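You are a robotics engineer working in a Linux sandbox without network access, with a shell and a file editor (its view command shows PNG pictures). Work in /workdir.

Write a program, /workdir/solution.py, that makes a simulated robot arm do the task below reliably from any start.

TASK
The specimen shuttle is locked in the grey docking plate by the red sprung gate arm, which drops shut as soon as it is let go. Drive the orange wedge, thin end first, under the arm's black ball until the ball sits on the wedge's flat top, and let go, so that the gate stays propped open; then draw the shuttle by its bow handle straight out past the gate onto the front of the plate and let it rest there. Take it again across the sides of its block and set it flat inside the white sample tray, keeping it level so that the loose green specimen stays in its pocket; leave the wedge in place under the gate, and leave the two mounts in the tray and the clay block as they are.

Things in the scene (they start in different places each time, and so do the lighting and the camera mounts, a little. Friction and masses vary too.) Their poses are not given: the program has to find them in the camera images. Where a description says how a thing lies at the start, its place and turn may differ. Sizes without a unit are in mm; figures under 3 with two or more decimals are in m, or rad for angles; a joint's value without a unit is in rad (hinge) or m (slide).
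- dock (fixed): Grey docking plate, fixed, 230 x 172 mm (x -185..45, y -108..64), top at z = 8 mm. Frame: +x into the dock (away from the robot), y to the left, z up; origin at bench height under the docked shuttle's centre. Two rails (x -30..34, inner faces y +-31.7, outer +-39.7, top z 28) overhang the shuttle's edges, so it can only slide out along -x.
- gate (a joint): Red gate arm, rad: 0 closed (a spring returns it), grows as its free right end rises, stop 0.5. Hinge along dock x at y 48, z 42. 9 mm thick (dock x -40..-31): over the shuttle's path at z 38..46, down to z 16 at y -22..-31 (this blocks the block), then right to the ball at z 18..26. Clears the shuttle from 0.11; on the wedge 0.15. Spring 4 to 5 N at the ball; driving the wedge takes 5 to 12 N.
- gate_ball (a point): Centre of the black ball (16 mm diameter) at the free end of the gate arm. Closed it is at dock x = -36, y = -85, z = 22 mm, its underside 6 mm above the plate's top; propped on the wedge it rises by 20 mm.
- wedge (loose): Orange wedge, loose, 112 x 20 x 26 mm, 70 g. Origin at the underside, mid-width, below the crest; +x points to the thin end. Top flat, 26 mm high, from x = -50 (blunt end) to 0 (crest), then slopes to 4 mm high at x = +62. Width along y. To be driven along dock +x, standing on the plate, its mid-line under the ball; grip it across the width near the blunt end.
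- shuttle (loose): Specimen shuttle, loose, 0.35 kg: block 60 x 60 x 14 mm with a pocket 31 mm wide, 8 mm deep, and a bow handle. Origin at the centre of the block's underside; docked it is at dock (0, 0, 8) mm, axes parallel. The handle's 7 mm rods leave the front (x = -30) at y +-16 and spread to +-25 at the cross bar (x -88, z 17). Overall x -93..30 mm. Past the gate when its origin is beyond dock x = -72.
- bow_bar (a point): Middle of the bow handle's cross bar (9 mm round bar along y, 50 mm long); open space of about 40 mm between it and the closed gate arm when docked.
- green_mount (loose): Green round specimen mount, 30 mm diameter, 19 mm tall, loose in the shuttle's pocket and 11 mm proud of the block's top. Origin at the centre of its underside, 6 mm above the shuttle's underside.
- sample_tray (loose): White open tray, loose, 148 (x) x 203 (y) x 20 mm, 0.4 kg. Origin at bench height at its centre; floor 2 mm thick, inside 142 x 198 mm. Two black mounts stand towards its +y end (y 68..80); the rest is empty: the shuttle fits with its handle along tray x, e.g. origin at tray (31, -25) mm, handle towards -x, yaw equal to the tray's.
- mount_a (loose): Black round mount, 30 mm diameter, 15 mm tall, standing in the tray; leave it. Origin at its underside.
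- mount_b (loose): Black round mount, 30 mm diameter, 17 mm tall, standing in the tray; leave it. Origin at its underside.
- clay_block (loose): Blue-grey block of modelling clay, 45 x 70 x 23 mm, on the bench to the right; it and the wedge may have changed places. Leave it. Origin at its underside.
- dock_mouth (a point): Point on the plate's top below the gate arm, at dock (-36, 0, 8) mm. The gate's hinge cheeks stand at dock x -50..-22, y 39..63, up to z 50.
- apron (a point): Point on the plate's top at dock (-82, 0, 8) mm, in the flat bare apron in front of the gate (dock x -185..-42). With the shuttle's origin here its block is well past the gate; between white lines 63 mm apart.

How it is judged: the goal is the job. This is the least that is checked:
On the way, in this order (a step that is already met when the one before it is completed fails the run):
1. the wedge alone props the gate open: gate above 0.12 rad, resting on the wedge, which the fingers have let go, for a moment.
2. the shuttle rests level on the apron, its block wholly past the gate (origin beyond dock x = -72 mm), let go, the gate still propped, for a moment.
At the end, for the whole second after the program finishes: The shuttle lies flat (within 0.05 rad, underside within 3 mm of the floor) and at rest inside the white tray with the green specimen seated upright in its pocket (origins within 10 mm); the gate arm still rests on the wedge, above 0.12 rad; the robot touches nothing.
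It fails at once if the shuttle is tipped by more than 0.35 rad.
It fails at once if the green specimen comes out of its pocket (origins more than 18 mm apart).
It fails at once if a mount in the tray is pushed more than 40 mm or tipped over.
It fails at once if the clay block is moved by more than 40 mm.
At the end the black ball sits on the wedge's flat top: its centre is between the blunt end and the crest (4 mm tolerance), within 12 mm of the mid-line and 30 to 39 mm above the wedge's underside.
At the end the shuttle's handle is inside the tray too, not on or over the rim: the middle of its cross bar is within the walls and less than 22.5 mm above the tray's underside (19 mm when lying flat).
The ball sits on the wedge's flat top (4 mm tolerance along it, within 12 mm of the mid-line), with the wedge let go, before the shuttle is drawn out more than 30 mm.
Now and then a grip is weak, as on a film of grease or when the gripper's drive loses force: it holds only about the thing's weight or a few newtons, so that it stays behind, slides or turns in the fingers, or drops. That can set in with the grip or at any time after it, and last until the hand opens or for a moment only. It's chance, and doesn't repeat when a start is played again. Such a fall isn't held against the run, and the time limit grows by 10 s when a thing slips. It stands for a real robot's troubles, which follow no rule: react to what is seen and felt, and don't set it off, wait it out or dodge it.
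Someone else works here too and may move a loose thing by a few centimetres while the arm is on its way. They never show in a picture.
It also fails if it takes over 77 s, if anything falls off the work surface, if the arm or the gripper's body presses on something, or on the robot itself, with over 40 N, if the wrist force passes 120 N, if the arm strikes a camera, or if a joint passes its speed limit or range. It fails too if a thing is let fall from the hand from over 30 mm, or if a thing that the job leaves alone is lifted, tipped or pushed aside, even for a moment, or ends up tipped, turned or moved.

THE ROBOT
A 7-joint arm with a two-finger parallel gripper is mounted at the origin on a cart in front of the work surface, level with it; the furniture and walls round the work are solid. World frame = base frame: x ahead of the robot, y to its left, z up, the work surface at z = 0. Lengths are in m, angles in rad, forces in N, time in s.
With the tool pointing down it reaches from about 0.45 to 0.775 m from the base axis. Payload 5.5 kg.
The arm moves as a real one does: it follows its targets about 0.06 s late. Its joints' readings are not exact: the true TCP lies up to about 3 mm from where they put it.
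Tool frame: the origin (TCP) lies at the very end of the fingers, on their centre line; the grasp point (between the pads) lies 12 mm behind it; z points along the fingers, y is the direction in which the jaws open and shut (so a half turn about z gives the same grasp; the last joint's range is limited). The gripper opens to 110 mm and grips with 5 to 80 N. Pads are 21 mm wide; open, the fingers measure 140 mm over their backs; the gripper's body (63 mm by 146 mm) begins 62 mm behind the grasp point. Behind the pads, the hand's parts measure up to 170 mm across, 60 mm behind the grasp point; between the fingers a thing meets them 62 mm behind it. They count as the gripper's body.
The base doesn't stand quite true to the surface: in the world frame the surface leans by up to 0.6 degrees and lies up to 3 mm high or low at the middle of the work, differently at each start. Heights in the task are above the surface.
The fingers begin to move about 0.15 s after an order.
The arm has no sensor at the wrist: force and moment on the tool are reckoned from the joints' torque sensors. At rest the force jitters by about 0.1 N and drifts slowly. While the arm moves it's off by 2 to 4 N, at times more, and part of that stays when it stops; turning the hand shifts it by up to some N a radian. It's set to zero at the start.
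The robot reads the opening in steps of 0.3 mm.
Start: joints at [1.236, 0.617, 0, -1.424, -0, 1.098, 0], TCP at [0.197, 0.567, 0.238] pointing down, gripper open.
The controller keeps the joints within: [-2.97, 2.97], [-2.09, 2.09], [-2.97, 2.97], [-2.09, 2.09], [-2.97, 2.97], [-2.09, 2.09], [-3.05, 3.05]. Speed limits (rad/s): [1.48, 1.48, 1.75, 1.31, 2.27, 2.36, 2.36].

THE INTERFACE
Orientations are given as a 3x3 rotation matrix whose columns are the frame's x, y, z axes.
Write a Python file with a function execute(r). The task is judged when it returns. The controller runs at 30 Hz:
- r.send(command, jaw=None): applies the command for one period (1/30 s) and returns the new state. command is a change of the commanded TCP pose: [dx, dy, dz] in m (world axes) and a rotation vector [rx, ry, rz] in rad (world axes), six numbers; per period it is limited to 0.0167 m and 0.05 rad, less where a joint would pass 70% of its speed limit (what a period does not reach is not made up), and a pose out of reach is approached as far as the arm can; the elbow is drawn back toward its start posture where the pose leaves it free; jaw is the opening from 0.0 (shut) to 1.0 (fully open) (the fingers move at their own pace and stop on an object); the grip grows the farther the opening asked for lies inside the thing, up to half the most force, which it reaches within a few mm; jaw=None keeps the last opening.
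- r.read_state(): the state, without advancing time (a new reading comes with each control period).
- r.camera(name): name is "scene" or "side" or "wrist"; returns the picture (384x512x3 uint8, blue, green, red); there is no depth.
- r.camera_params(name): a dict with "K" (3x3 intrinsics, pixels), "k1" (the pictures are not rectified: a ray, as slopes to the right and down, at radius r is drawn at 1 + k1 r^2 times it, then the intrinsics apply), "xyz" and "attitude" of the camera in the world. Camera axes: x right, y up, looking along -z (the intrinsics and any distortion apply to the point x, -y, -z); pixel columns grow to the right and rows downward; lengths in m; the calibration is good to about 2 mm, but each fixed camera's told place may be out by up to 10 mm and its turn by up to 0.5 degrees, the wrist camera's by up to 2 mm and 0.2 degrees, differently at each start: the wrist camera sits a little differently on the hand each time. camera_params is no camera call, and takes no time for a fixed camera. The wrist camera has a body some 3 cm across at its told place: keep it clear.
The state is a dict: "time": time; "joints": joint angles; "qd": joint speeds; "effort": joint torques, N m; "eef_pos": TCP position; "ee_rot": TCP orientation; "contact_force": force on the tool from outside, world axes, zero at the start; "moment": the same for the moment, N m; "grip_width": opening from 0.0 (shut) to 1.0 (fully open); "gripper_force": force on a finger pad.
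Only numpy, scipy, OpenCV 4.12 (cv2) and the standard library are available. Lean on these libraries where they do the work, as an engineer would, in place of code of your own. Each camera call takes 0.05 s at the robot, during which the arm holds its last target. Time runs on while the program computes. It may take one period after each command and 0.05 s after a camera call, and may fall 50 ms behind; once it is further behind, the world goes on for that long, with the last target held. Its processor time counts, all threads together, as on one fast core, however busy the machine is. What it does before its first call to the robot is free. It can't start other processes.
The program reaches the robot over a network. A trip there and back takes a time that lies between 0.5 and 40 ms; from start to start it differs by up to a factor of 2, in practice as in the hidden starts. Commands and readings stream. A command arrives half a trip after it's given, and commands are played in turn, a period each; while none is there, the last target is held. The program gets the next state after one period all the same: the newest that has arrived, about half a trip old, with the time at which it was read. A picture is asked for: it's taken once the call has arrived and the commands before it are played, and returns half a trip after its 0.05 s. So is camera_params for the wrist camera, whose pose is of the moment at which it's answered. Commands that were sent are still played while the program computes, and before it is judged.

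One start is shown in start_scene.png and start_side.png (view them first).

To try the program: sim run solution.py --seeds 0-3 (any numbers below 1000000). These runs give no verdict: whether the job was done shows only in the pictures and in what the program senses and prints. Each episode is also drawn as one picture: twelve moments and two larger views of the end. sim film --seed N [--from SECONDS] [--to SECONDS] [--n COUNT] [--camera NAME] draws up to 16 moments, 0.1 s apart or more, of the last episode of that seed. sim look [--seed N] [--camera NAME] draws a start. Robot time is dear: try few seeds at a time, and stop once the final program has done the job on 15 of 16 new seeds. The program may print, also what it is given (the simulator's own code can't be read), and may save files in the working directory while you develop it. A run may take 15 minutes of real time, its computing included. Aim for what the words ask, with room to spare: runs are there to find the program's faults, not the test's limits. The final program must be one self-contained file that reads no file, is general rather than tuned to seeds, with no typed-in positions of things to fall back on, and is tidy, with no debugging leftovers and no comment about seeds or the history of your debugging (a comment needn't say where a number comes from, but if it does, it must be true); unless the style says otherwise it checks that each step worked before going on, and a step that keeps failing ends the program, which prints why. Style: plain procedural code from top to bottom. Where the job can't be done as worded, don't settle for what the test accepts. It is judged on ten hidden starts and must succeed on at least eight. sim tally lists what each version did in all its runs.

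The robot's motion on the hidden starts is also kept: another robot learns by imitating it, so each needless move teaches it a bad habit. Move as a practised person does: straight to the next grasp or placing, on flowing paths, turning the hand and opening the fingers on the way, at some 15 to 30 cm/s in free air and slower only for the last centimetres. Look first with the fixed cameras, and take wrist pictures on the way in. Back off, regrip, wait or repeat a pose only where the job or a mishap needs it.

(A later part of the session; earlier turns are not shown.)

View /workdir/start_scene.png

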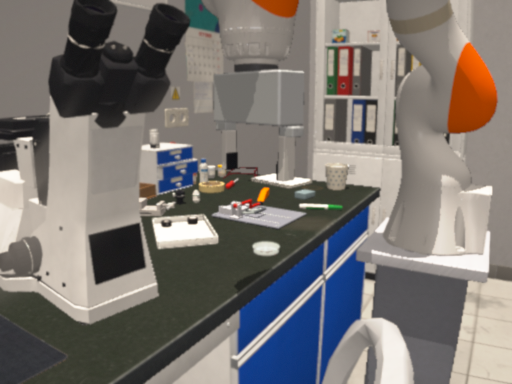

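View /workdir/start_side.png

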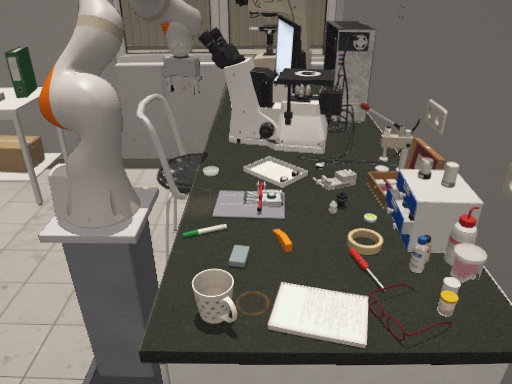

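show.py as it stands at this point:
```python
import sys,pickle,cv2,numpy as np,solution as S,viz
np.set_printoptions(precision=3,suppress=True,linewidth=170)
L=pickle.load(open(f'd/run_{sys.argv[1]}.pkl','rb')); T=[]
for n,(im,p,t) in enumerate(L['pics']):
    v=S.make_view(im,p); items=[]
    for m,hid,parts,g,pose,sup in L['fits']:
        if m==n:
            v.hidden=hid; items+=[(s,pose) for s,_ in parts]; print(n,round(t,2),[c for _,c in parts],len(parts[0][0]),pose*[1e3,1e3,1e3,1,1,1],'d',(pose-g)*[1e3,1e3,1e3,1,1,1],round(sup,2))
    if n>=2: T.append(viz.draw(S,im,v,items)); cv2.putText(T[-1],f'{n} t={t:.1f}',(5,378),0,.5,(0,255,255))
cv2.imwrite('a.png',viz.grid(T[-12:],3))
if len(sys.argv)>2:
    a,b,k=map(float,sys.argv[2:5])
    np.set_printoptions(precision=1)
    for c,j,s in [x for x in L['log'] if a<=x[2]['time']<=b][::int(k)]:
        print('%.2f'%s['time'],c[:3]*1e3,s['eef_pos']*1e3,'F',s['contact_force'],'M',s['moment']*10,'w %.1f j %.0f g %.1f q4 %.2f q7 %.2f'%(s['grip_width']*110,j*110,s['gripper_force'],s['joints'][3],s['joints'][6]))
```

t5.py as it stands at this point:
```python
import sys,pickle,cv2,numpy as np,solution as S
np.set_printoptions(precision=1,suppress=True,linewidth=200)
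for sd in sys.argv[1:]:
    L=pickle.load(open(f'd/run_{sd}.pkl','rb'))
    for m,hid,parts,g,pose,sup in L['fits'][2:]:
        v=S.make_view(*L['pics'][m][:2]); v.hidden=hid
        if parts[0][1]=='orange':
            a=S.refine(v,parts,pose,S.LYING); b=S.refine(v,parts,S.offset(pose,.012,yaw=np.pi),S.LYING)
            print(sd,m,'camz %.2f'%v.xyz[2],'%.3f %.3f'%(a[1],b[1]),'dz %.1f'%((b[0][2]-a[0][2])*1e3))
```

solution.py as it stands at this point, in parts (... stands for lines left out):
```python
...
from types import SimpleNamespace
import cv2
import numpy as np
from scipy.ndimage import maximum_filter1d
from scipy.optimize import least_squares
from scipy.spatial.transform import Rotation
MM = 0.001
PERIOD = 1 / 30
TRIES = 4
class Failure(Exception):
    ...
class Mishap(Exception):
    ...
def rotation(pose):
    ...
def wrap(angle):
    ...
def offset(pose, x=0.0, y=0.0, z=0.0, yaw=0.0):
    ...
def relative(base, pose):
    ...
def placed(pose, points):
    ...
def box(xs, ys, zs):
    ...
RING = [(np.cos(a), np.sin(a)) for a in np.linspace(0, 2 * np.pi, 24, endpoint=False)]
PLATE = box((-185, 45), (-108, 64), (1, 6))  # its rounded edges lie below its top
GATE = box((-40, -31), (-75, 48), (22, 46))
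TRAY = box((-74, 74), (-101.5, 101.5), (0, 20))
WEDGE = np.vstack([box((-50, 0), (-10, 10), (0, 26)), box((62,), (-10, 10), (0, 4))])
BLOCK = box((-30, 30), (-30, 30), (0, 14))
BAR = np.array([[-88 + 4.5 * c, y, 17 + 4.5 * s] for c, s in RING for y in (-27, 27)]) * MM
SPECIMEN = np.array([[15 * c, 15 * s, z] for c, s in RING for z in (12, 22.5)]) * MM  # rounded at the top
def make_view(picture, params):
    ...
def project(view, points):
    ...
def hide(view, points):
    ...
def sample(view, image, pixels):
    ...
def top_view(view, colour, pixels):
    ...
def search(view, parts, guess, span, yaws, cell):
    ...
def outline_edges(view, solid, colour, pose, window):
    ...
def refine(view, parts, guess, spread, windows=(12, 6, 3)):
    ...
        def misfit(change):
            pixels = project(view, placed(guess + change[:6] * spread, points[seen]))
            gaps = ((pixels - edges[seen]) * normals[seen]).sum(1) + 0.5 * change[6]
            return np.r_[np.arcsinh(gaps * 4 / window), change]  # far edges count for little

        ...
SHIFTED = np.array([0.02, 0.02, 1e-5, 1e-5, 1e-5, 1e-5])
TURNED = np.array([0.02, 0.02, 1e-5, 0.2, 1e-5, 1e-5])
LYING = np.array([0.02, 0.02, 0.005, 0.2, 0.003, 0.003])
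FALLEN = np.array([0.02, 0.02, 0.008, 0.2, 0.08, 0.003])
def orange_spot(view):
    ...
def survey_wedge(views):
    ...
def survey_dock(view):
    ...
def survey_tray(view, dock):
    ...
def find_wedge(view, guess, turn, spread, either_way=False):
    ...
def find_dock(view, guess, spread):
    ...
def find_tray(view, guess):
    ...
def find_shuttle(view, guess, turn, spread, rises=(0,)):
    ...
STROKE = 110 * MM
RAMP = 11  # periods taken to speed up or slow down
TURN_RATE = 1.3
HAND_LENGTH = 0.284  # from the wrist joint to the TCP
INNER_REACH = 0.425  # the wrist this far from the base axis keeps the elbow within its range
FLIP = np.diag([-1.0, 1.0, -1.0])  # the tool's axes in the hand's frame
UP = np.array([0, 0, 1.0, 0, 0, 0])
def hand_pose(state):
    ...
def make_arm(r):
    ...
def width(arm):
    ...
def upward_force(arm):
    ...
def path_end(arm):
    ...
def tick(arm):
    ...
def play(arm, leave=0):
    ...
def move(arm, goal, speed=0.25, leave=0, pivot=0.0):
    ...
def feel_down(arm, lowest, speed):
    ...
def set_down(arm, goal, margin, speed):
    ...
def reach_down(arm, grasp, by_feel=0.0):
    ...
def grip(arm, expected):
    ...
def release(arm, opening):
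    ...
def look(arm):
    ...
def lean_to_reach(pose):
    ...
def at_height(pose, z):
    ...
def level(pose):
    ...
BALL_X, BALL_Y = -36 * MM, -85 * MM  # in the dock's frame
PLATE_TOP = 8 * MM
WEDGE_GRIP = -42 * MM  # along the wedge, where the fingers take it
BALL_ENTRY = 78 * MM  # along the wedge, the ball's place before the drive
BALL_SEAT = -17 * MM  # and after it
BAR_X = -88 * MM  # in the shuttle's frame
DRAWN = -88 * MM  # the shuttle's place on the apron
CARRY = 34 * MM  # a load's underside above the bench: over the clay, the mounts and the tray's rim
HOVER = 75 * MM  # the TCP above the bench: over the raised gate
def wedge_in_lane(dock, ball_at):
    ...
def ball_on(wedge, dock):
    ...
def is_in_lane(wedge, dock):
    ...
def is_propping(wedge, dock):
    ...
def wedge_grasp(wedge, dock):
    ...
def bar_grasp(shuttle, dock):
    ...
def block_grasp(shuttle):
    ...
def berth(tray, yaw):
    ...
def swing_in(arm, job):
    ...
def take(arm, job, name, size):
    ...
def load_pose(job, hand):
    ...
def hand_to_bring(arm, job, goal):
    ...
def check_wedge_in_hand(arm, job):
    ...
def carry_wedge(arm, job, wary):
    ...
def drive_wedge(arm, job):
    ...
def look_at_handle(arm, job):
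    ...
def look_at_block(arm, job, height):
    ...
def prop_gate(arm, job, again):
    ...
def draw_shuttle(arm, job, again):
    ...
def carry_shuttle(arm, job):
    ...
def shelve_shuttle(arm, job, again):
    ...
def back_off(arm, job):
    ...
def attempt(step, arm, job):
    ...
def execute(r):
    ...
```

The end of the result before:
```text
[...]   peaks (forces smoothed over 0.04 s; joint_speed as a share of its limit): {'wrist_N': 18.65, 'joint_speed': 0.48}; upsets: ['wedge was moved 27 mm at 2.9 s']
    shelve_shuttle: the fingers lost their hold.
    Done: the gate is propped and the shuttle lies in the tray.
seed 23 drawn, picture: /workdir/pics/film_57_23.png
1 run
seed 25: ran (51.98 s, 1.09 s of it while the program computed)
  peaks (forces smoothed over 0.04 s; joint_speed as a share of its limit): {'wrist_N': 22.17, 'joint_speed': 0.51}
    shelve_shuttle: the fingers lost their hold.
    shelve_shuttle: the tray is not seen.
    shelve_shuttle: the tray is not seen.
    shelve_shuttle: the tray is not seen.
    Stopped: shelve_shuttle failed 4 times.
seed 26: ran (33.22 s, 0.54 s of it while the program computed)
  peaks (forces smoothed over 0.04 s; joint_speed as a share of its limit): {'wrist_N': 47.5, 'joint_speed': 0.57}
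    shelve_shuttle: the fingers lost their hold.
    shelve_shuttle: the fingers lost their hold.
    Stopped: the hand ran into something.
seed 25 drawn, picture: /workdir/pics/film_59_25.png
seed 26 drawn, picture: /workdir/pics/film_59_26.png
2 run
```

```bash
cd /workdir; cat > show2.py <<'E'
import sys,pickle,cv2,numpy as np,solution as S,viz
T=[]
for a in sys.argv[1:]:
    sd,n=map(int,a.split(':')); L=pickle.load(open(f'd/run_{sd}.pkl','rb')); im,p,t=L['pics'][n]
    v=S.make_view(im,p); F=[f for f in L['fits'] if f[0]==n]; best={}
    for f in F:
        k=(f[2][0][1],len(f[2]))
        if k not in best or f[5]>best[k][5]: best[k]=f
    T.append(viz.draw(S,im,v,[(s,f[4]) for f in best.values() for s,_ in f[2]])); cv2.putText(T[-1],f'{a} t={t:.1f} '+' '.join('%.2f'%f[5] for f in best.values()),(5,378),0,.5,(0,255,255))
cv2.imwrite('a.png',viz.grid(T,3))
E
python3 stat.py_ 22 25 26 | cut -c1-90; python3 show.py 26 20 34 4 | grep " F " | cut -c1-125 | awk '$1<23.5||$1>26'; python3 show2.py 22:5 22:6 21:5 25:9 25:10 25:11 26:9 26:10 23:9 24:9 21:12 25:13
```

View /workdir/a.png

```text
== seed 22
2 3.0s dock s=0.79 z=-0.0 d=[-1.5  1.3 -0.   0.3] |
3 4.4s orange s=0.95 z=0.3 d=[-0.3 -1.1  0.3 -2.6] |
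4 6.3s orange s=0.96 z=25.3 d=[-0.3  0.3 -1.9  1.4] |
5 8.4s orange s=0.46 z=-6.1 d=[  0.9  -3.3 -10.5   3.8] |
5 8.4s orange s=0.48 z=6.5 d=[0.4 1.7 2.2 5.8] |
6 9.4s orange s=0.51 z=-6.0 d=[  1.2  -3.3 -10.3   4. ] |
6 9.4s orange s=0.39 z=7.6 d=[0.6 1.5 3.3 5.2] |
7 10.4s orange s=0.50 z=-6.2 d=[  1.2  -3.2 -10.6   4.1] |
7 10.4s orange s=0.40 z=7.2 d=[0.8 1.5 2.9 5.1] |
q4 min -2.00 q7 -0.00 2.16
== seed 25
2 2.9s dock s=0.91 z=0.0 d=[-0.6 -0.5  0.   0.5] |
3 4.5s orange s=0.93 z=2.5 d=[ 1.  -0.6  2.5 -0.7] |
4 6.3s orange s=0.90 z=28.6 d=[ 0.3 -1.2 -0.8  0.7] |
5 8.7s orange s=0.83 z=36.7 d=[0.1 0.  0.2 0.1] |
5 8.7s dock s=0.97 z=2.5 d=[-2.2  1.5  0.   0.1] |
6 11.8s orange s=0.79 z=11.3 d=[ 4.3 -0.7 -0.   0.2] |
7 13.8s dock s=0.84 z=0.4 d=[ 3.2  1.7 -2.1  0.1] |
7 13.8s green+dark s=0.57 z=8.4 d=[-1.3  0.8 -0.   0.3] |
7 13.8s orange s=0.92 z=8.4 d=[ 1.1 -0.6 -0.   0.3] |
8 18.3s green+dark s=0.32 z=8.4 d=[-0.4  0.9 -0.   0.8] |
8 18.3s green+dark s=0.48 z=8.4 d=[ 1.4  1.   0.  -0.8] |
8 18.3s green s=0.92 z=8.4 d=[-0.4  0.9  0.   0. ] |
9 22.5s green+dark s=0.19 z=2.0 d=[-0.1 -0.4 -2.4 -0.2] |
9 22.5s green+dark s=0.00 z=-0.5 d=[-2.5 -0.4 -4.9  3.4] |
9 22.5s green+dark s=0.15 z=-0.3 d=[-2.5  1.8 -4.7  0.5] |
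9 22.5s green+dark s=0.47 z=11.3 d=[-1.7  0.3 -2.1 -1.2] |
9 22.5s green+dark s=0.34 z=11.2 d=[-1.4 -0.1 -2.3 -5.6] |
9 22.5s green+dark s=0.15 z=5.0 d=[-4.2  0.7 -8.5 -4. ] |
9 22.5s green+dark s=0.52 z=12.8 d=[-3.   0.3 -9.6 -1.1] |
9 22.5s green+dark s=0.19 z=5.0 d=[ -5.9  -1.4 -17.4  -3.5] |
9 22.5s green+dark s=0.37 z=12.5 d=[ -4.8  -2.1 -10.   -5.9] |
9 22.5s green s=0.98 z=4.4 d=[ 1.3 -0.3 -0.   0. ] |
10 27.4s green s=0.75 z=34.4 d=[ 2.8 -2.9 -0.  -0. ] |
10 27.4s tray s=0.51 z=0.5 d=[ 1.1 -1.   0.1  0.3] |
11 32.3s green+dark s=0.26 z=7.1 d=[ 1.5 -0.9  2.7  1.2] |
11 32.3s green+dark s=0.15 z=4.0 d=[ 0.2  0.1 -0.5  0.4] |
11 32.3s green+dark s=0.26 z=7.2 d=[ 2.  -2.5  2.7  5.1] |
11 32.3s green+dark s=0.33 z=14.8 d=[ 1.9 -2.   1.3  2.3] |
11 32.3s green+dark s=0.14 z=7.2 d=[-2.5  1.4 -6.2 -0.1] |
11 32.3s green+dark s=0.19 z=6.0 d=[-1.   1.6 -7.5 -0.1] |
11 32.3s green+dark s=0.44 z=13.2 d=[-0.9  2.5 -9.3 -0.2] |
11 32.3s green+dark s=0.18 z=7.7 d=[ -2.5   3.2 -14.8  -0.5] |
11 32.3s green+dark s=0.06 z=8.5 d=[ -4.1   2.1 -14.   -1.8] |
11 32.3s green s=0.87 z=4.4 d=[-0.1 -0.2 -0.   0. ] |
12 36.6s green s=0.84 z=34.4 d=[ 0.  -2.5 -0.  -0. ] |
12 36.6s tray s=0.51 z=0.5 d=[ 1.  -1.   0.  -0.2] |
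13 41.7s green+dark s=0.25 z=-0.5 d=[-0.   0.8 -5.   0.9] |
13 41.7s green+dark s=0.13 z=8.6 d=[ 1.2 -0.6  4.1 -2.6] |
13 41.7s green+dark s=0.41 z=8.0 d=[ 0.8 -2.   3.6  5. ] |
13 41.7s green+dark s=0.40 z=11.7 d=[ 0.3 -1.  -1.7  2. ] |
13 41.7s green+dark s=0.17 z=10.0 d=[-2.3  1.1 -3.4 -4.6] |
13 41.7s green+dark s=0.19 z=4.2 d=[-2.1  2.  -9.3 -0.3] |
13 41.7s green+dark s=0.42 z=8.9 d=[ -3.    1.8 -13.6  -3.4] |
13 41.7s green+dark s=0.19 z=5.8 d=[ -3.5   3.7 -16.7  -0.4] |
13 41.7s green+dark s=0.07 z=5.7 d=[ -3.1   2.7 -16.7   0.4] |
13 41.7s green s=0.93 z=4.4 d=[-0.5 -0.1 -0.  -0. ] |
14 46.0s green s=0.80 z=34.4 d=[ 0.1 -1.7 -0.  -0. ] |
14 46.0s tray s=0.51 z=0.5 d=[-0.8 -3.4  0.  -0.3] |
q4 min -2.05 q7 -2.90 1.33
== seed 26
2 2.8s dock s=0.81 z=0.0 d=[ 1.2 -1.7  0.  -0.5] |
3 4.4s orange s=0.98 z=3.5 d=[-0.9  0.3  3.5 -0.7] |
4 5.0s orange s=0.95 z=5.2 d=[ 0.1 -0.9  1.7  0.1] |
5 6.8s orange s=0.96 z=26.4 d=[ 0.1 -0.8 -5.6  0.4] |
6 8.7s orange s=0.95 z=33.7 d=[-0.1 -0.1 -5.5  0. ] |
6 8.7s dock s=0.97 z=5.2 d=[ 0.5  1.4 -0.   0. ] |
7 12.1s orange s=0.79 z=12.4 d=[ 4.4 -2.1 -0.   0.2] |
8 14.0s dock s=0.77 z=-1.6 d=[-0.9  3.3 -6.8 -0.3] |
8 14.0s green+dark s=0.80 z=6.4 d=[-0.4  0.7 -0.   2.8] |
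8 14.0s orange s=0.91 z=6.4 d=[ 0.3 -1.1  0.  -0.3] |
9 18.6s green+dark s=0.45 z=6.4 d=[ 1.6 -0.7 -0.  -0.2] |
9 18.6s green s=0.90 z=6.4 d=[ 1.6 -0.8 -0.   0. ] |
10 22.8s green+dark s=0.21 z=-4.2 d=[-2.9  0.  -6.6  7. ] |
10 22.8s green+dark s=0.00 z=0.4 d=[-0.2 -1.  -2.  -5.4] |
10 22.8s green+dark s=0.00 z=0.6 d=[-0.3 -0.9 -1.8 -5.9] |
10 22.8s green+dark s=0.00 z=7.4 d=[-2.5 -0.6 -4.  -6.5] |
10 22.8s green+dark s=0.00 z=7.5 d=[-2.5 -0.5 -3.9 -6.9] |
10 22.8s green+dark s=0.52 z=0.4 d=[ -7.    0.5 -11.    3.9] |
10 22.8s green+dark s=0.00 z=15.7 d=[ -0.2  -0.1  -4.7 -16.4] |
10 22.8s green+dark s=0.00 z=15.6 d=[ -0.   -0.1  -4.8 -15.8] |
10 22.8s green+dark s=0.00 z=15.6 d=[ -0.2  -0.1  -4.8 -15.8] |
10 22.8s green s=0.93 z=2.4 d=[ 1.2  1.1 -0.   0. ] |
11 27.6s green s=0.71 z=32.4 d=[-0.2  0.2 -0.  -0. ] |
11 27.6s tray s=0.58 z=0.4 d=[ 0.6 -3.5  2.  -2.2] |
q4 min -1.95 q7 -2.17 1.45
20.02 [-0.4 -0.   2.8] [563.9  27.7  13.8] F [-0.3  0.2 -6. ] M [-1.3  2.3  0.7] w 59.4 j 56 g 40.0 q4 -1.61 q7 0.13
20.15 [-0.3 -0.   2.4] [562.6  27.6  24.2] F [ 1.3  1.1 -4.7] M [-1.4  2.4  0.3] w 59.4 j 56 g 40.0 q4 -1.62 q7 0.12
20.28 [-0.2  1.7  0.4] [561.5  27.8  33.8] F [-0.   0.2 -3.8] M [-2.2  3.5  1.9] w 59.4 j 56 g 40.0 q4 -1.63 q7 0.11
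20.42 [-0.5  5.6  0. ] [560.6  34.4  36.3] F [ 0.9 -1.7 -4.8] M [-3.5  2.8  1.6] w 59.4 j 56 g 40.0 q4 -1.63 q7 0.12
20.55 [-0.5  6.5  0. ] [558.8  55.5  36.3] F [-0.9 -0.  -4.6] M [-1.7  3.   2.2] w 59.4 j 56 g 40.0 q4 -1.63 q7 0.15
20.68 [-0.5  6.5  0. ] [556.6  81.7  36.3] F [-1.  -0.7 -5.1] M [-2.2  3.7 -0.3] w 59.4 j 56 g 40.0 q4 -1.63 q7 0.19
20.82 [-0.2  6.4  0. ] [554.4 107.8  36.3] F [ 1.9  0.8 -5.1] M [-1.5  2.6 -0.2] w 59.4 j 56 g 40.0 q4 -1.62 q7 0.23
20.95 [2.9 5.  0. ] [554.  133.1  36.3] F [-2.4 -0.1 -4.6] M [-1.1  4.1 -1.1] w 59.4 j 56 g 40.0 q4 -1.60 q7 0.27
21.08 [5.2 3.9 0. ] [564.5 153.4  36.3] F [-0.5  1.5 -4.8] M [-0.8  3.7  0.1] w 59.4 j 61 g 40.0 q4 -1.55 q7 0.29
21.22 [5.3 3.9 0. ] [584.9 169.2  36.4] F [-1.5  0.6 -1. ] M [-0.7  2.3  2.6] w 60.6 j 56 g 0.0 q4 -1.46 q7 0.29
21.35 [5.3 3.9 0. ] [606.2 184.6  36.4] F [-1.3  0.5 -1.1] M [-1.1  2.5  2.1] w 57.9 j 56 g 0.0 q4 -1.37 q7 0.29
21.48 [2.  1.5 0. ] [626.7 199.6  36.4] F [ 1.8  2.2 -0.4] M [ 1.1 -0.8  1.8] w 56.2 j 56 g 0.0 q4 -1.28 q7 0.29
21.62 [0. 0. 0.] [635.5 206.2  36.3] F [ 2.8  0.7 -3. ] M [-2.8  3.7 -2.1] w 55.9 j 56 g 0.0 q4 -1.23 q7 0.29
21.75 [0. 0. 0.] [635.7 206.1  36.4] F [ 1.6 -0.3 -3.3] M [-3.7  4.9 -2.2] w 55.9 j 76 g 0.0 q4 -1.23 q7 0.29
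21.88 [0. 0. 0.] [635.7 206.1  36.4] F [ 1.6 -0.1 -3.4] M [-3.8  5.1 -2. ] w 70.5 j 76 g 0.0 q4 -1.23 q7 0.29
22.02 [0.  0.  1.3] [635.6 206.1  36.6] F [ 1.7 -0.4 -3.8] M [-3.7  4.7 -2.4] w 75.5 j 76 g 0.0 q4 -1.23 q7 0.28
22.15 [0.  0.  4.2] [635.5 206.   41.6] F [-0.3 -1.2 -4.5] M [-3.7  4.9 -1.8] w 75.8 j 76 g 0.0 q4 -1.23 q7 0.28
22.28 [0.  0.  3.6] [635.6 206.1  57. ] F [ 1.8  1.8 -0.9] M [-0.4  1.1  0.9] w 75.8 j 76 g 0.0 q4 -1.24 q7 0.28
22.42 [0.  0.  1.6] [635.9 206.1  71.4] F [ 1.6  2.1 -0.2] M [-0.8  2.2  1.8] w 75.8 j 84 g 0.0 q4 -1.24 q7 0.28
22.55 [0.  0.  4.8] [635.6 206.1  79.3] F [ 0.8 -1.4 -3.7] M [-2.4  2.4 -3.4] w 80.8 j 84 g 0.0 q4 -1.24 q7 0.28
22.68 [0.  0.  2.9] [635.6 206.1  96.3] F [ 1.2  1.1 -0.3] M [-0.5  1.1  0.2] w 83.7 j 84 g 0.0 q4 -1.24 q7 0.27
23.18 [-0.7 -0.4 -1. ] [635.5 206.  108.5] F [ 1.4 -0.8 -0.5] M [-2.1  2.2 -2.9] w 84.0 j 84 g 0.0 q4 -1.23 q7 0.27
23.32 [-2.2 -1.3 -3.5] [633.1 204.5 105.7] F [ 1.9 -0.4  1.5] M [ 0.  -1.2 -2.5] w 84.0 j 84 g 0.0 q4 -1.25 q7 0.27
23.45 [-2.5 -1.5 -4. ] [624.9 199.8  92.6] F [ 0.8  0.7 -1.6] M [-1.8  2.9  0.1] w 84.0 j 84 g 0.0 q4 -1.29 q7 0.27
26.12 [ 0.   0.  -0.3] [592.9 181.2   8. ] F [ 0.2  1.  -0.1] M [0.4 0.1 1.5] w 84.0 j 84 g 0.0 q4 -1.41 q7 0.24
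26.25 [0. 0. 0.] [592.9 181.2   6.8] F [-0.2  1.2  0. ] M [ 1.  -0.4  2.3] w 84.0 j 56 g 0.0 q4 -1.41 q7 0.24
26.38 [0. 0. 0.] [592.9 181.2   6.6] F [-0.   0.9  0.4] M [ 0.9 -0.7  1.8] w 82.5 j 56 g 0.0 q4 -1.41 q7 0.24
26.52 [0. 0. 0.] [592.8 181.1   6.6] F [-0.2 -0.8  0.8] M [ 0.3 -1.3  1.9] w 61.8 j 56 g 40.0 q4 -1.41 q7 0.24
26.65 [0.  0.  0.4] [592.8 181.1   6.6] F [ 0.  -0.6 -1.1] M [ 1.4 -1.7  1.7] w 61.8 j 56 g 40.0 q4 -1.41 q7 0.24
26.78 [0.  0.  2.2] [592.6 181.2   8.3] F [-0.2  1.7 -6.3] M [ 3.5 -0.9  1.6] w 61.8 j 56 g 39.9 q4 -1.41 q7 0.23
26.92 [0. 0. 3.] [592.5 181.1  16.4] F [ 0.7  0.3 -7.3] M [ 0.5 -0.  -1. ] w 61.8 j 56 g 39.8 q4 -1.42 q7 0.23
27.05 [0.1 0.  1.8] [592.7 181.2  27.9] F [-1.5 -0.  -8.3] M [-2.4  4.6  1. ] w 62.0 j 56 g 39.5 q4 -1.42 q7 0.23
27.18 [2.3 1.4 0.2] [593.4 181.6  35.2] F [-2.2 -1.4 -6.9] M [-3.5  4.9  0.1] w 62.0 j 56 g 39.2 q4 -1.42 q7 0.23
27.32 [5.1 3.1 0. ] [601.9 186.7  36.4] F [-11.9  -1.3  -2.5] M [-7.3 22.5  0.9] w 62.0 j 56 g 39.5 q4 -1.38 q7 0.24
27.45 [4.7 2.9 0. ] [621.3 198.6  36.4] F [-0.5  1.4 -8.6] M [-2.3  4.2  3.5] w 62.0 j 56 g 39.1 q4 -1.30 q7 0.24
27.72 [1.5 0.9 0. ] [643.4 212.7  35.9] F [-7.7  1.6 -6.4] M [ 0.9 17.5 11.5] w 62.3 j 56 g 39.5 q4 -1.19 q7 0.25
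27.85 [1.5 1.4 0. ] [645.7 213.9  35.9] F [-12.8  -5.9  -6.2] M [-13.1  29.    9.6] w 62.3 j 56 g 39.5 q4 -1.18 q7 0.25
27.98 [3.4 3.2 0. ] [651.6 219.3  35.8] F [-18.3 -10.   -4.2] M [-17.2  35.3  10. ] w 63.2 j 56 g 39.7 q4 -1.14 q7 0.25
28.12 [2.1 2.  0. ] [664.1 231.1  35.7] F [-21.8 -14.5  -1. ] M [-27.8  47.4   8.5] w 65.6 j 56 g 39.7 q4 -1.07 q7 0.25
28.25 [0. 0. 0.] [672.6 239.2  35.4] F [-26.4 -16.    1.6] M [-32.   56.8  11.3] w 68.8 j 56 g 39.4 q4 -1.01 q7 0.24
28.38 [ 0.   0.  -0.3] [673.4 240.4  35.4] F [-27.5 -10.7   0.8] M [-20.8  57.7  15.7] w 69.4 j 56 g 40.6 q4 -1.01 q7 0.24
28.52 [ 0.   0.  -0.3] [673.3 240.3  34.3] F [-27.9 -11.2   0.4] M [-22.8  58.2  16. ] w 69.7 j 56 g 40.2 q4 -1.01 q7 0.24
28.65 [ 0.   0.  -0.3] [673.3 240.2  33. ] F [-27.2 -12.1   1.3] M [-24.9  56.7  15.7] w 69.7 j 56 g 40.0 q4 -1.01 q7 0.24
28.78 [ 0.   0.  -0.3] [673.2 240.   31.8] F [-28.  -14.3   1.2] M [-28.6  57.9  14.2] w 69.7 j 56 g 39.8 q4 -1.01 q7 0.24
28.92 [ 0.   0.  -0.3] [673.2 239.9  30.5] F [-28.2 -16.3   0.7] M [-32.4  59.6  12.6] w 69.9 j 56 g 39.5 q4 -1.01 q7 0.24
29.05 [ 0.   0.  -0.3] [673.1 239.7  29.3] F [-28.5 -17.9   0.3] M [-35.5  60.9  11.3] w 69.9 j 56 g 39.3 q4 -1.01 q7 0.24
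29.18 [ 0.   0.  -0.3] [673.  239.6  28. ] F [-29.9 -19.2  -0.2] M [-38.5  63.5  11.3] w 70.2 j 56 g 39.2 q4 -1.01 q7 0.24
29.32 [ 0.   0.  -0.3] [673.  239.5  26.8] F [-30.7 -20.4  -0.1] M [-41.2  63.8  11.7] w 70.2 j 56 g 38.9 q4 -1.01 q7 0.24
29.45 [ 0.   0.  -0.3] [672.9 239.4  25.5] F [-32.8 -21.3  -0.2] M [-43.1  65.7  13.4] w 70.2 j 56 g 38.8 q4 -1.01 q7 0.24
29.58 [ 0.   0.  -0.3] [672.9 239.2  24.3] F [-32.  -23.7  -0.7] M [-46.6  65.9   9.6] w 70.5 j 56 g 38.5 q4 -1.00 q7 0.24
29.72 [ 0.   0.  -0.3] [672.8 239.1  23.1] F [-32.6 -24.2  -0.7] M [-48.2  66.4  10.1] w 70.5 j 56 g 38.3 q4 -1.00 q7 0.24
29.85 [ 0.   0.  -0.3] [672.8 239.   21.8] F [-34.2 -25.3  -0.9] M [-50.3  68.   11.1] w 70.5 j 56 g 38.2 q4 -1.00 q7 0.24
29.98 [ 0.   0.  -0.3] [672.7 238.9  20.6] F [-34.3 -26.5  -1.7] M [-52.8  68.9   9.9] w 70.5 j 56 g 37.9 q4 -1.00 q7 0.24
30.12 [ 0.   0.  -0.3] [672.7 238.8  19.3] F [-35.  -27.3  -2. ] M [-54.7  69.8  10. ] w 70.8 j 56 g 37.8 q4 -1.00 q7 0.24
30.25 [ 0.   0.  -0.3] [672.6 238.8  18.1] F [-34.7 -28.5  -1.8] M [-55.9  69.3   8.3] w 70.8 j 56 g 37.6 q4 -1.00 q7 0.24
30.38 [ 0.   0.  -0.3] [672.6 238.7  16.8] F [-34.5 -28.6  -1.9] M [-56.7  69.1   8.2] w 70.8 j 56 g 37.5 q4 -1.00 q7 0.24
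30.52 [ 0.   0.  -0.3] [672.6 238.6  15.6] F [-34.2 -29.7  -1.3] M [-57.5  68.    6.6] w 70.8 j 56 g 37.3 q4 -1.00 q7 0.24
30.65 [ 0.   0.  -0.3] [672.5 238.5  14.4] F [-35.  -30.9  -1. ] M [-58.3  67.4   5.9] w 70.8 j 56 g 37.2 q4 -1.00 q7 0.24
30.78 [ 0.   0.  -0.3] [672.5 238.5  13.1] F [-35.7 -30.9  -1.4] M [-59.1  67.9   7.3] w 70.8 j 56 g 37.0 q4 -1.00 q7 0.24
30.92 [ 0.   0.  -0.3] [672.5 238.4  11.9] F [-35.9 -31.9  -1.8] M [-60.6  68.2   6.5] w 71.1 j 56 g 36.8 q4 -1.00 q7 0.24
31.05 [ 0.   0.  -0.3] [672.5 238.4  10.7] F [-36.6 -32.7  -3. ] M [-62.8  70.6   6.2] w 71.1 j 56 g 36.8 q4 -1.00 q7 0.24
31.18 [ 0.   0.  -0.3] [672.5 238.3   9.5] F [-35.  -32.1  -2.2] M [-60.   69.2   4. ] w 71.1 j 56 g 37.0 q4 -1.00 q7 0.24
31.32 [ 0.   0.  -0.3] [672.5 238.5   8.4] F [-35.  -32.2  -1.1] M [-60.1  69.6   3.3] w 71.1 j 56 g 37.1 q4 -1.00 q7 0.24
31.45 [ 0.   0.  -0.3] [672.6 238.7   7.3] F [-36.2 -30.2   3.8] M [-53.3  72.7   6.2] w 71.4 j 56 g 38.1 q4 -1.00 q7 0.24
31.58 [0. 0. 0.] [672.6 239.    6.4] F [-36.5 -27.9   6.7] M [-46.6  73.9   7.9] w 71.4 j 56 g 38.9 q4 -1.00 q7 0.24
31.72 [0. 0. 0.] [672.6 239.    6.2] F [-36.7 -28.    7.1] M [-46.7  73.9   8.4] w 71.4 j 91 g 38.9 q4 -1.00 q7 0.24
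31.85 [0. 0. 0.] [675.5 241.    7.4] F [ 1.2 -0.7 -0.7] M [-1.7  1.5 -2.8] w 86.0 j 91 g 0.0 q4 -0.99 q7 0.24
```

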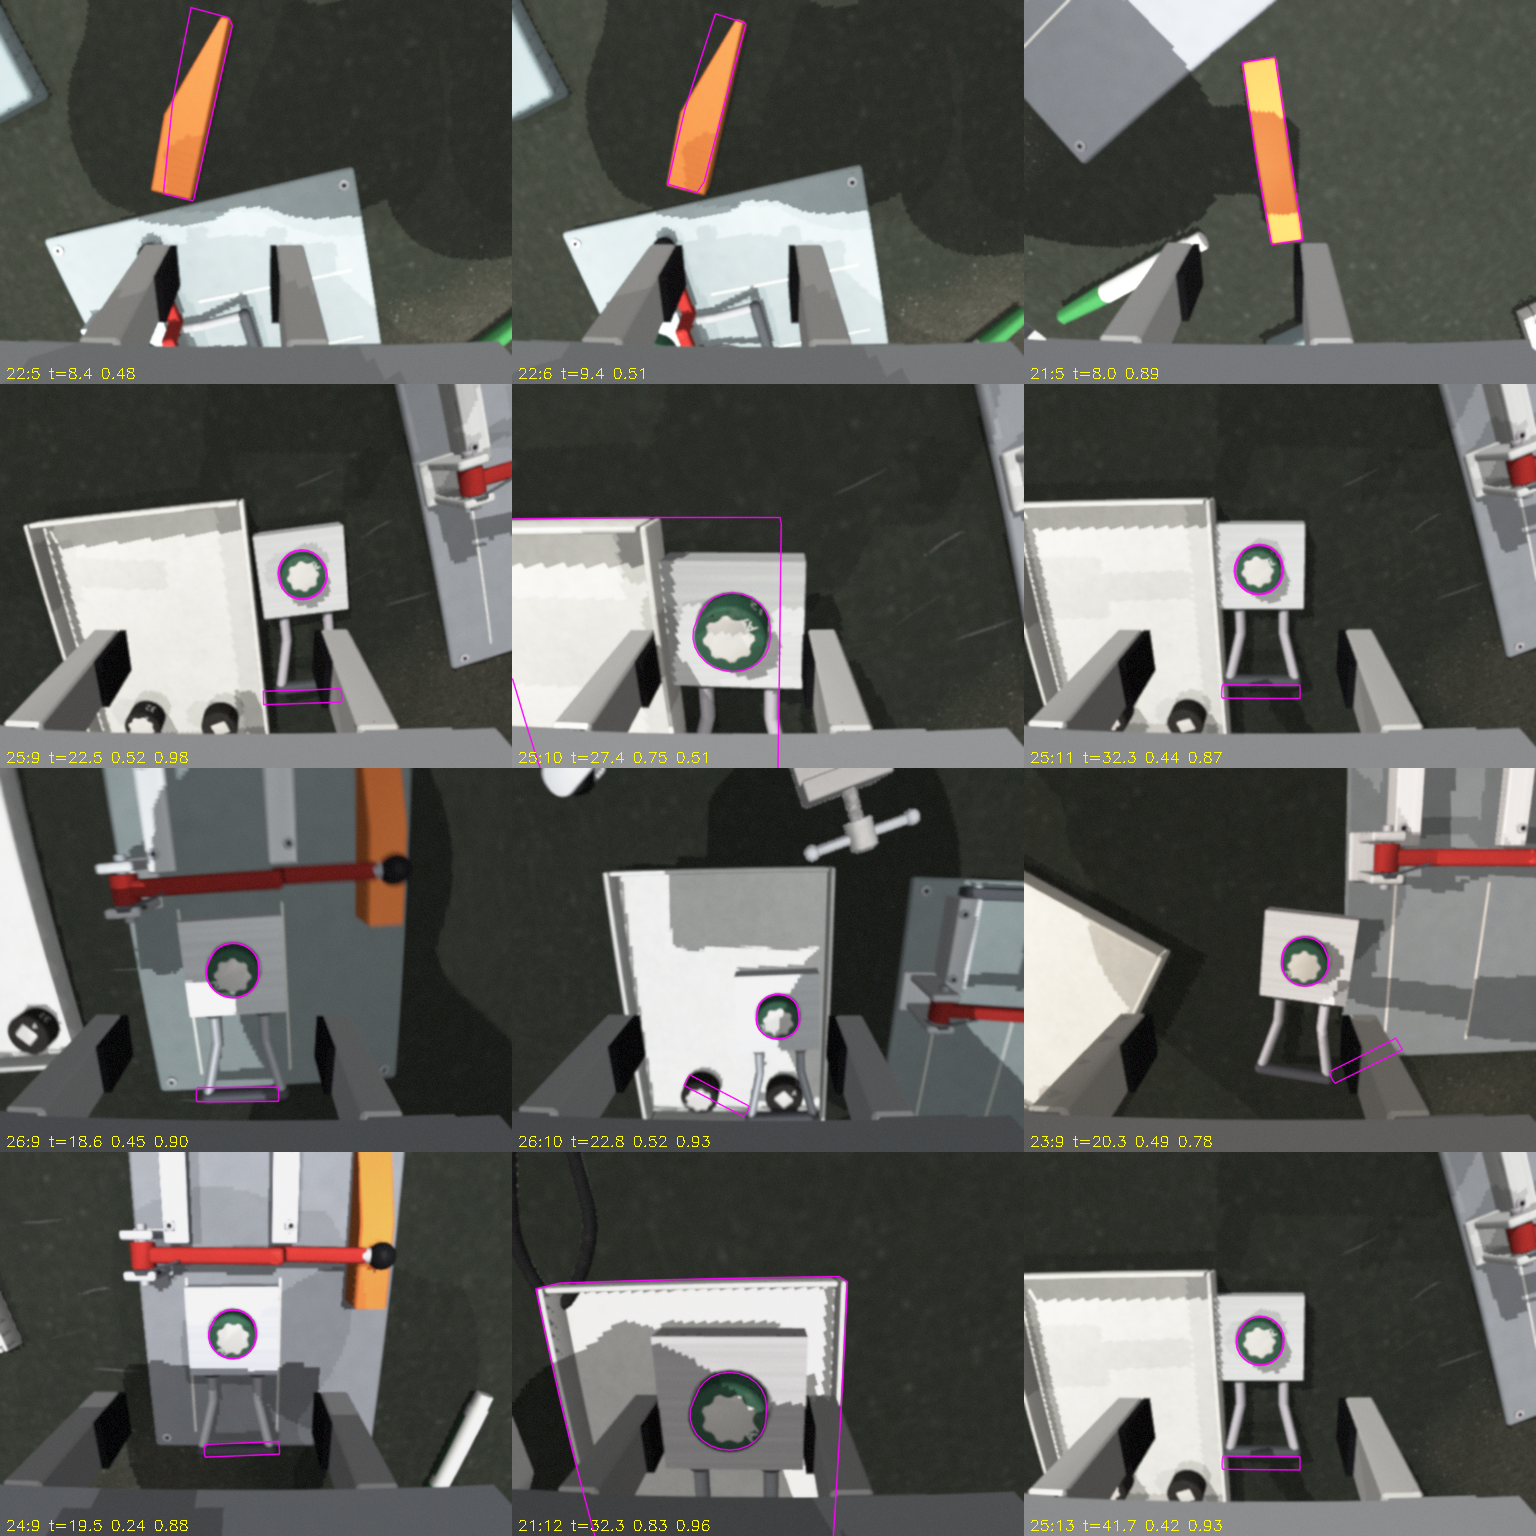

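```bash
cd /workdir; cat > t9.py <<'E'
import sys,pickle,cv2,numpy as np,solution as S,types
np.set_printoptions(precision=1,suppress=True,linewidth=220)
src=open('solution.py').read(); C=[]
for sd in (1,2,4,7,14,20,23,24,25,26,27):
    L=pickle.load(open(f'd/run_{sd}.pkl','rb')); m=[f for f in L['fits'] if len(f[2])==2][0][0]
    dock=[f for f in L['fits'] if f[0]==m][0][4]
    lg=L['log']; ev=[(round(y[1]*110),lg[min(i+5,len(lg)-1)][2]['eef_pos'][2]*1e3) for i,(x,y) in enumerate(zip(lg,lg[1:])) if x[1]!=y[1]]
    z=lambda j:[e[1] for e in ev if e[0]==j][-1]
    f=[f for f in L['fits'] if f[2][0][1]=='orange'][0]
    C.append((L['pics'][f[0]][:2],f[1],f[4],dock[2]*1e3-(z(36)-z(16)-8.5)))
for b in (0.2,.5,2):
  for sh in ('rb','r','rg'):
    M=types.ModuleType('m'); exec(src.replace('0.5 * change[6]',f'{b} * change[6]'),M.__dict__); e=[]
    for pic,hid,pose,zt in C:
        v=M.make_view(*pic); v.hidden=hid; im=pic[0].astype('f4')
        if sh=='r': v.shades['orange']=im[...,2]
        if sh=='rg': v.shades['orange']=150*np.log(im[...,2]+10)
        e.append(M.refine(v,[(M.WEDGE,'orange')],pose,M.LYING)[0][2]*1e3-zt)
    print(b,sh,np.array(e),'%.1f %.1f'%(np.mean(e),np.std(e)))
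E
python3 t9.py; python3 show.py 24 17.2 18.4 2 | grep " F "| cut -c1-125;  python3 show.py 21 22.5 25.5 3 | grep " F "| cut -c1-125; python3 show.py 3 6 9 6 | grep " F "| cut -c1-125; python3 show2.py 26:3 26:4 26:5
```

View /workdir/a.png

```text
0.2 rb [ 3.3  0.8  1.4  0.2  0.9  0.9  1.4  0.2  2.7  4.1 -0.2] 1.4 1.3
0.2 r [ 3.2  0.7 -0.   0.3  0.8  0.8  1.3  0.2  2.5  3.8 -0.2] 1.2 1.3
0.2 rg [3.4 0.8 5.3 0.5 1.  1.1 1.2 0.8 2.7 5.1 0.3] 2.0 1.8
0.5 rb [ 2.5 -0.1  0.2 -0.   0.9  0.2  0.9 -0.6  2.2  3.9 -0.9] 0.8 1.4
0.5 r [ 2.6 -0.1 -0.3  0.2  1.3  0.3  1.  -0.5  2.2  3.8 -0.7] 0.9 1.4
0.5 rg [ 2.7 -0.8  2.1 -0.1  0.7  0.5  0.6 -0.3  2.1  4.3 -0.6] 1.0 1.5
2 rb [ 2.3 -0.5 -0.6 -0.1  0.9  0.2  0.8 -0.9  2.2  3.9 -1.1] 0.6 1.5
2 r [ 2.6 -0.3 -0.5  0.2  1.3  0.3  0.9 -0.6  2.1  3.8 -0.8] 0.8 1.4
2 rg [ 2.6 -1.  -0.4 -0.3  0.6  0.5  0.4 -0.7  2.   4.1 -0.9] 0.6 1.6
17.23 [ 0.   0.  -1.5] [488.5 -30.9  18.6] F [ 0.8  2.3 -2.1] M [0.9 1.2 3.4] w 84.0 j 84 g 0.0 q4 -1.85 q7 0.12
17.29 [ 0.   0.  -0.5] [488.4 -30.9  14.4] F [-1.3  2.3 -1.6] M [0.8 0.8 3.2] w 84.0 j 84 g 0.0 q4 -1.85 q7 0.12
17.36 [ 0.  0. -0.] [488.4 -30.9  12.2] F [-1.5  1.3 -1.4] M [0.6 1.2 1.7] w 84.0 j 56 g 0.0 q4 -1.85 q7 0.12
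17.43 [0. 0. 0.] [488.4 -30.9  11.6] F [-1.2  1.1 -1. ] M [0.5 1.4 1.4] w 84.0 j 56 g 0.0 q4 -1.85 q7 0.11
17.49 [0. 0. 0.] [488.5 -30.9  11.6] F [-1.   1.1 -0.5] M [0.5 1.1 1.4] w 82.5 j 56 g 0.0 q4 -1.85 q7 0.11
17.56 [0. 0. 0.] [488.5 -30.9  11.6] F [-1.1  1.3 -0.7] M [0.5 1.3 1.8] w 65.9 j 56 g 0.0 q4 -1.85 q7 0.11
17.62 [0. 0. 0.] [488.5 -30.9  11.6] F [-1.1  1.6 -1. ] M [1.1 1.4 1.9] w 59.4 j 56 g 40.0 q4 -1.85 q7 0.10
17.69 [0. 0. 0.] [488.5 -31.   11.6] F [-1.   1.2 -1.1] M [0.4 1.4 1.8] w 59.4 j 56 g 40.0 q4 -1.85 q7 0.10
17.76 [-0.  -0.   0.2] [488.5 -30.9  11.7] F [-1.   1.2 -1.4] M [0.3 1.3 2. ] w 59.4 j 56 g 40.0 q4 -1.85 q7 0.10
17.82 [-0.2 -0.   0.8] [488.4 -30.9  11.8] F [-0.8  1.4 -2.7] M [0.7 1.1 1.9] w 59.4 j 56 g 23.2 q4 -1.85 q7 0.09
17.89 [-0.4 -0.   1.9] [488.2 -30.9  12.6] F [-0.3  1.  -2.6] M [0.4 0.4 1.7] w 59.7 j 56 g 13.3 q4 -1.85 q7 0.09
17.96 [-0.6 -0.   2.8] [487.6 -30.9  15.1] F [-0.1  0.4 -3.7] M [0.  1.7 0.8] w 59.7 j 56 g 12.9 q4 -1.85 q7 0.09
18.02 [-0.6 -0.   3. ] [486.7 -30.9  19.7] F [-0.3  3.4 -2.5] M [2.  0.9 4.3] w 59.4 j 56 g 12.8 q4 -1.86 q7 0.08
18.09 [-0.5 -0.   2.4] [485.5 -31.   25.5] F [-0.   3.4 -1.5] M [1.5 2.6 5.1] w 57.1 j 56 g 0.0 q4 -1.86 q7 0.08
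18.16 [-0.2 -0.   1.1] [484.4 -31.   31.1] F [0.8 2.6 0.1] M [1.1 1.7 3.8] w 56.2 j 56 g 0.0 q4 -1.87 q7 0.08
18.23 [-0.1 -0.   0.4] [483.7 -31.   34.7] F [ 0.6  3.9 -0.8] M [1.7 2.4 5.8] w 56.2 j 56 g 0.0 q4 -1.87 q7 0.07
18.29 [0. 0. 0.] [483.4 -31.   36.4] F [ 1.2  3.5 -0.4] M [1.4 1.4 5.4] w 55.9 j 56 g 0.0 q4 -1.87 q7 0.07
18.36 [0. 0. 0.] [483.2 -31.   36.8] F [ 1.3  3.4 -1.6] M [1.5 2.  5.2] w 55.9 j 76 g 0.0 q4 -1.87 q7 0.07
22.52 [ 2.1 -0.2  0.5] [478.8  34.6  64.5] F [ 0.6 -1.3  0.6] M [0.1 0.6 1. ] w 84.0 j 84 g 0.0 q4 -1.89 q7 1.02
22.62 [ 2.1 -0.2  0.5] [485.1  34.1  66.1] F [-1.4 -0.5  2.1] M [-2.8 -2.2 -3. ] w 84.0 j 84 g 0.0 q4 -1.87 q7 0.92
22.73 [ 2.1 -0.2  0.5] [491.5  33.5  67.7] F [-0.5 -0.4  0.9] M [-1.3 -1.2 -1.5] w 84.0 j 84 g 0.0 q4 -1.85 q7 0.82
22.82 [ 2.1 -0.2  0.5] [497.8  32.9  69.3] F [ 1.2 -1.5  1.2] M [-0.6  0.4  1. ] w 84.0 j 84 g 0.0 q4 -1.83 q7 0.71
22.93 [ 2.1 -0.2  0.5] [504.2  32.4  71. ] F [-0.8 -1.6 -0.6] M [ 2.4 -0.3 -2.8] w 84.0 j 84 g 0.0 q4 -1.81 q7 0.61
23.02 [ 1.8 -0.2  0.5] [510.5  31.8  72.6] F [ 0.6 -1.7 -1.2] M [ 3.6  2.2 -1.1] w 84.0 j 84 g 0.0 q4 -1.80 q7 0.50
23.12 [ 0.9 -0.1  0.2] [516.1  31.3  74. ] F [ 2.6 -2.1  1.9] M [ 0.1 -0.4 -0.1] w 84.0 j 84 g 0.0 q4 -1.78 q7 0.40
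23.36 [ 0.1 -0.  -0.6] [519.2  31.   74.8] F [ 0.1 -1.2  1.1] M [ 0.3 -0.9 -1.5] w 84.0 j 84 g 0.0 q4 -1.77 q7 0.34
23.46 [-0.1 -0.1 -2.6] [519.9  30.9  73.3] F [ 1.6 -1.6  2.5] M [ 0.6 -0.5 -1. ] w 84.0 j 84 g 0.0 q4 -1.77 q7 0.33
23.56 [-0.1 -0.1 -4.1] [519.8  30.7  66.5] F [ 1.3 -0.4  3.2] M [-1.8 -1.7  0.6] w 84.0 j 84 g 0.0 q4 -1.77 q7 0.32
23.66 [-0.1 -0.1 -3.9] [519.4  30.4  54.9] F [ 2.  -2.3 -0.2] M [ 2.7  2.7 -0.6] w 84.0 j 84 g 0.0 q4 -1.77 q7 0.32
23.76 [-0.  -0.  -3.6] [519.1  30.1  43. ] F [ 1.4 -1.7  1.3] M [-0.4 -0.9 -0.5] w 84.0 j 84 g 0.0 q4 -1.76 q7 0.32
23.86 [ 0.   0.  -3.3] [519.1  30.1  32.1] F [1.  0.8 1.2] M [-2.3 -1.   2.1] w 84.0 j 84 g 0.0 q4 -1.76 q7 0.32
23.96 [ 0.  0. -2.] [519.1  30.1  22.2] F [ 0.1 -0.4  0.6] M [-1.2 -1.7 -0.4] w 84.0 j 84 g 0.0 q4 -1.76 q7 0.31
24.06 [ 0.   0.  -0.5] [519.   30.1  15.4] F [-0.5 -1.3 -0.9] M [ 0.9 -0.9 -2.5] w 84.0 j 84 g 0.0 q4 -1.76 q7 0.31
24.16 [0. 0. 0.] [519.   30.1  13.2] F [ 0.3 -0.8  0.1] M [ 0.2 -0.4 -0.7] w 84.0 j 56 g 0.0 q4 -1.76 q7 0.31
24.26 [0. 0. 0.] [519.1  30.1  13.1] F [ 0.4 -0.7 -0. ] M [ 0.8  0.4 -0.5] w 81.1 j 56 g 0.0 q4 -1.76 q7 0.30
24.36 [0. 0. 0.] [519.1  30.1  13.1] F [ 0.4 -0.2 -0.2] M [ 1.2  0.4 -0.4] w 60.0 j 56 g 0.0 q4 -1.76 q7 0.30
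24.46 [0. 0. 0.] [519.1  30.1  13.1] F [ 0.3 -0.4 -0.5] M [ 1.1  0.6 -0.5] w 59.4 j 56 g 40.0 q4 -1.76 q7 0.29
24.56 [-0.1  0.   0.4] [519.1  30.1  13.1] F [ 0.4 -0.6 -3.2] M [ 1.   0.4 -0.7] w 59.4 j 56 g 40.0 q4 -1.76 q7 0.29
24.66 [-0.4  0.   1.9] [518.8  30.1  14.3] F [ 1.3 -0.9 -2.1] M [1.6 1.8 0.1] w 59.7 j 56 g 6.4 q4 -1.76 q7 0.28
24.76 [-0.6  0.1  3. ] [517.7  30.2  19.2] F [ 1.4 -1.9 -4.2] M [ 5.3  4.6 -1.3] w 59.7 j 56 g 6.2 q4 -1.76 q7 0.28
24.86 [-0.5  0.   2.4] [516.1  30.4  27.7] F [ 2.5 -0.5  0.1] M [0.8 2.9 2.3] w 56.8 j 56 g 0.0 q4 -1.77 q7 0.27
24.96 [-0.2  0.   0.8] [514.7  30.5  35.1] F [ 0.9 -0.3  1.2] M [0.3 1.1 0.8] w 56.2 j 56 g 0.0 q4 -1.78 q7 0.27
25.06 [0. 0. 0.] [514.2  30.6  38. ] F [ 1.1 -0.8  0.8] M [1.  1.6 0.3] w 55.9 j 56 g 0.0 q4 -1.78 q7 0.26
25.16 [0. 0. 0.] [514.1  30.6  38.2] F [ 1.4 -1.1  0.4] M [0.7 1.1 0.2] w 55.9 j 76 g 0.0 q4 -1.78 q7 0.26
25.26 [0. 0. 0.] [514.   30.6  38.1] F [ 1.3 -1.2  0.2] M [ 1.   1.  -0.1] w 55.9 j 76 g 0.0 q4 -1.78 q7 0.26
25.36 [0. 0. 0.] [514.   30.6  38.1] F [ 1.2 -1.1  0.2] M [ 1.   1.  -0.2] w 71.4 j 76 g 0.0 q4 -1.78 q7 0.25
25.46 [0.  0.  0.6] [514.   30.6  38.2] F [ 1.2 -1.4 -0.2] M [ 1.3  1.2 -0.6] w 75.2 j 76 g 0.0 q4 -1.78 q7 0.25
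6.02 [0.  0.  4.1] [ 508.5 -237.8   11.6] F [-2.   0.7 -4.9] M [ 1.   1.8 -0.4] w 19.9 j 16 g 39.4 q4 -1.62 q7 -2.93
6.30 [-0.   0.   1.3] [ 508.9 -238.1   37.5] F [-1.2 -1.6 -0.2] M [-0.9  0.7 -0.8] w 19.9 j 16 g 39.4 q4 -1.63 q7 -2.93
6.50 [-0.3  0.5  0. ] [ 508.5 -237.6   39.7] F [-1.9 -0.7 -1.4] M [-0.3  1.2 -0.5] w 19.9 j 16 g 39.5 q4 -1.63 q7 -2.91
6.70 [-0.7  0.9  0. ] [ 506.3 -234.2   39.7] F [-1.8 -0.7 -2.2] M [-0.1  1.3 -0.7] w 19.9 j 16 g 39.4 q4 -1.64 q7 -2.76
6.90 [-0.9  1.3  0. ] [ 502.1 -228.2   39.7] F [-1.9 -0.1 -3.1] M [ 0.6  1.4 -0.7] w 19.9 j 16 g 39.4 q4 -1.66 q7 -2.57
7.10 [-1.   1.7  0. ] [ 496.7 -220.1   39.7] F [-1.5 -3.2 -3.3] M [-1.3  1.1 -0.8] w 19.9 j 16 g 39.4 q4 -1.69 q7 -2.37
7.30 [-1.1  2.1  0. ] [ 490.4 -209.4   39.7] F [-2.4 -1.2 -4.3] M [ 0.4  1.3 -1. ] w 19.9 j 16 g 39.4 q4 -1.72 q7 -2.17
7.50 [-1.   2.6  0. ] [ 484.1 -196.2   39.7] F [ 1.  -2.2 -3.1] M [-0.4 -1.   0.6] w 19.6 j 16 g 22.5 q4 -1.76 q7 -1.97
7.70 [-0.8  3.   0. ] [ 478.2 -180.3   39.7] F [ 0.2 -1.5 -1.8] M [-0.5 -0.4  0.5] w 19.9 j 16 g 8.6 q4 -1.79 q7 -1.76
7.90 [-0.6  3.3  0. ] [ 473.3 -162.1   39.7] F [-0.2 -3.3 -2.7] M [-1.4 -0.7  1.2] w 19.9 j 16 g 8.6 q4 -1.83 q7 -1.54
8.10 [-0.3  3.6  0. ] [ 470.1 -141.8   39.7] F [-0.4 -2.8 -3. ] M [-1.4 -0.6  1. ] w 19.9 j 16 g 8.6 q4 -1.85 q7 -1.31
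8.30 [0.1 3.8 0. ] [ 468.8 -119.8   39.7] F [-0.1 -3.3 -1.9] M [-2.  -0.6  1.4] w 19.9 j 16 g 8.6 q4 -1.88 q7 -1.08
8.50 [0.5 3.9 0. ] [469.9 -96.7  39.7] F [-0.9 -2.5 -4.1] M [-1.7 -0.9  1.1] w 19.9 j 16 g 8.6 q4 -1.89 q7 -0.84
8.78 [0.2 1.  0. ] [473.5 -73.   39.6] F [-0.8 -0.7 -2.8] M [-0.6 -0.4  0.8] w 19.9 j 16 g 8.6 q4 -1.89 q7 -0.61
8.98 [0. 0. 0.] [473.9 -71.3  39.7] F [-0.3 -1.5 -3. ] M [-1.2 -0.7  0.7] w 19.9 j 16 g 8.6 q4 -1.89 q7 -0.57
```

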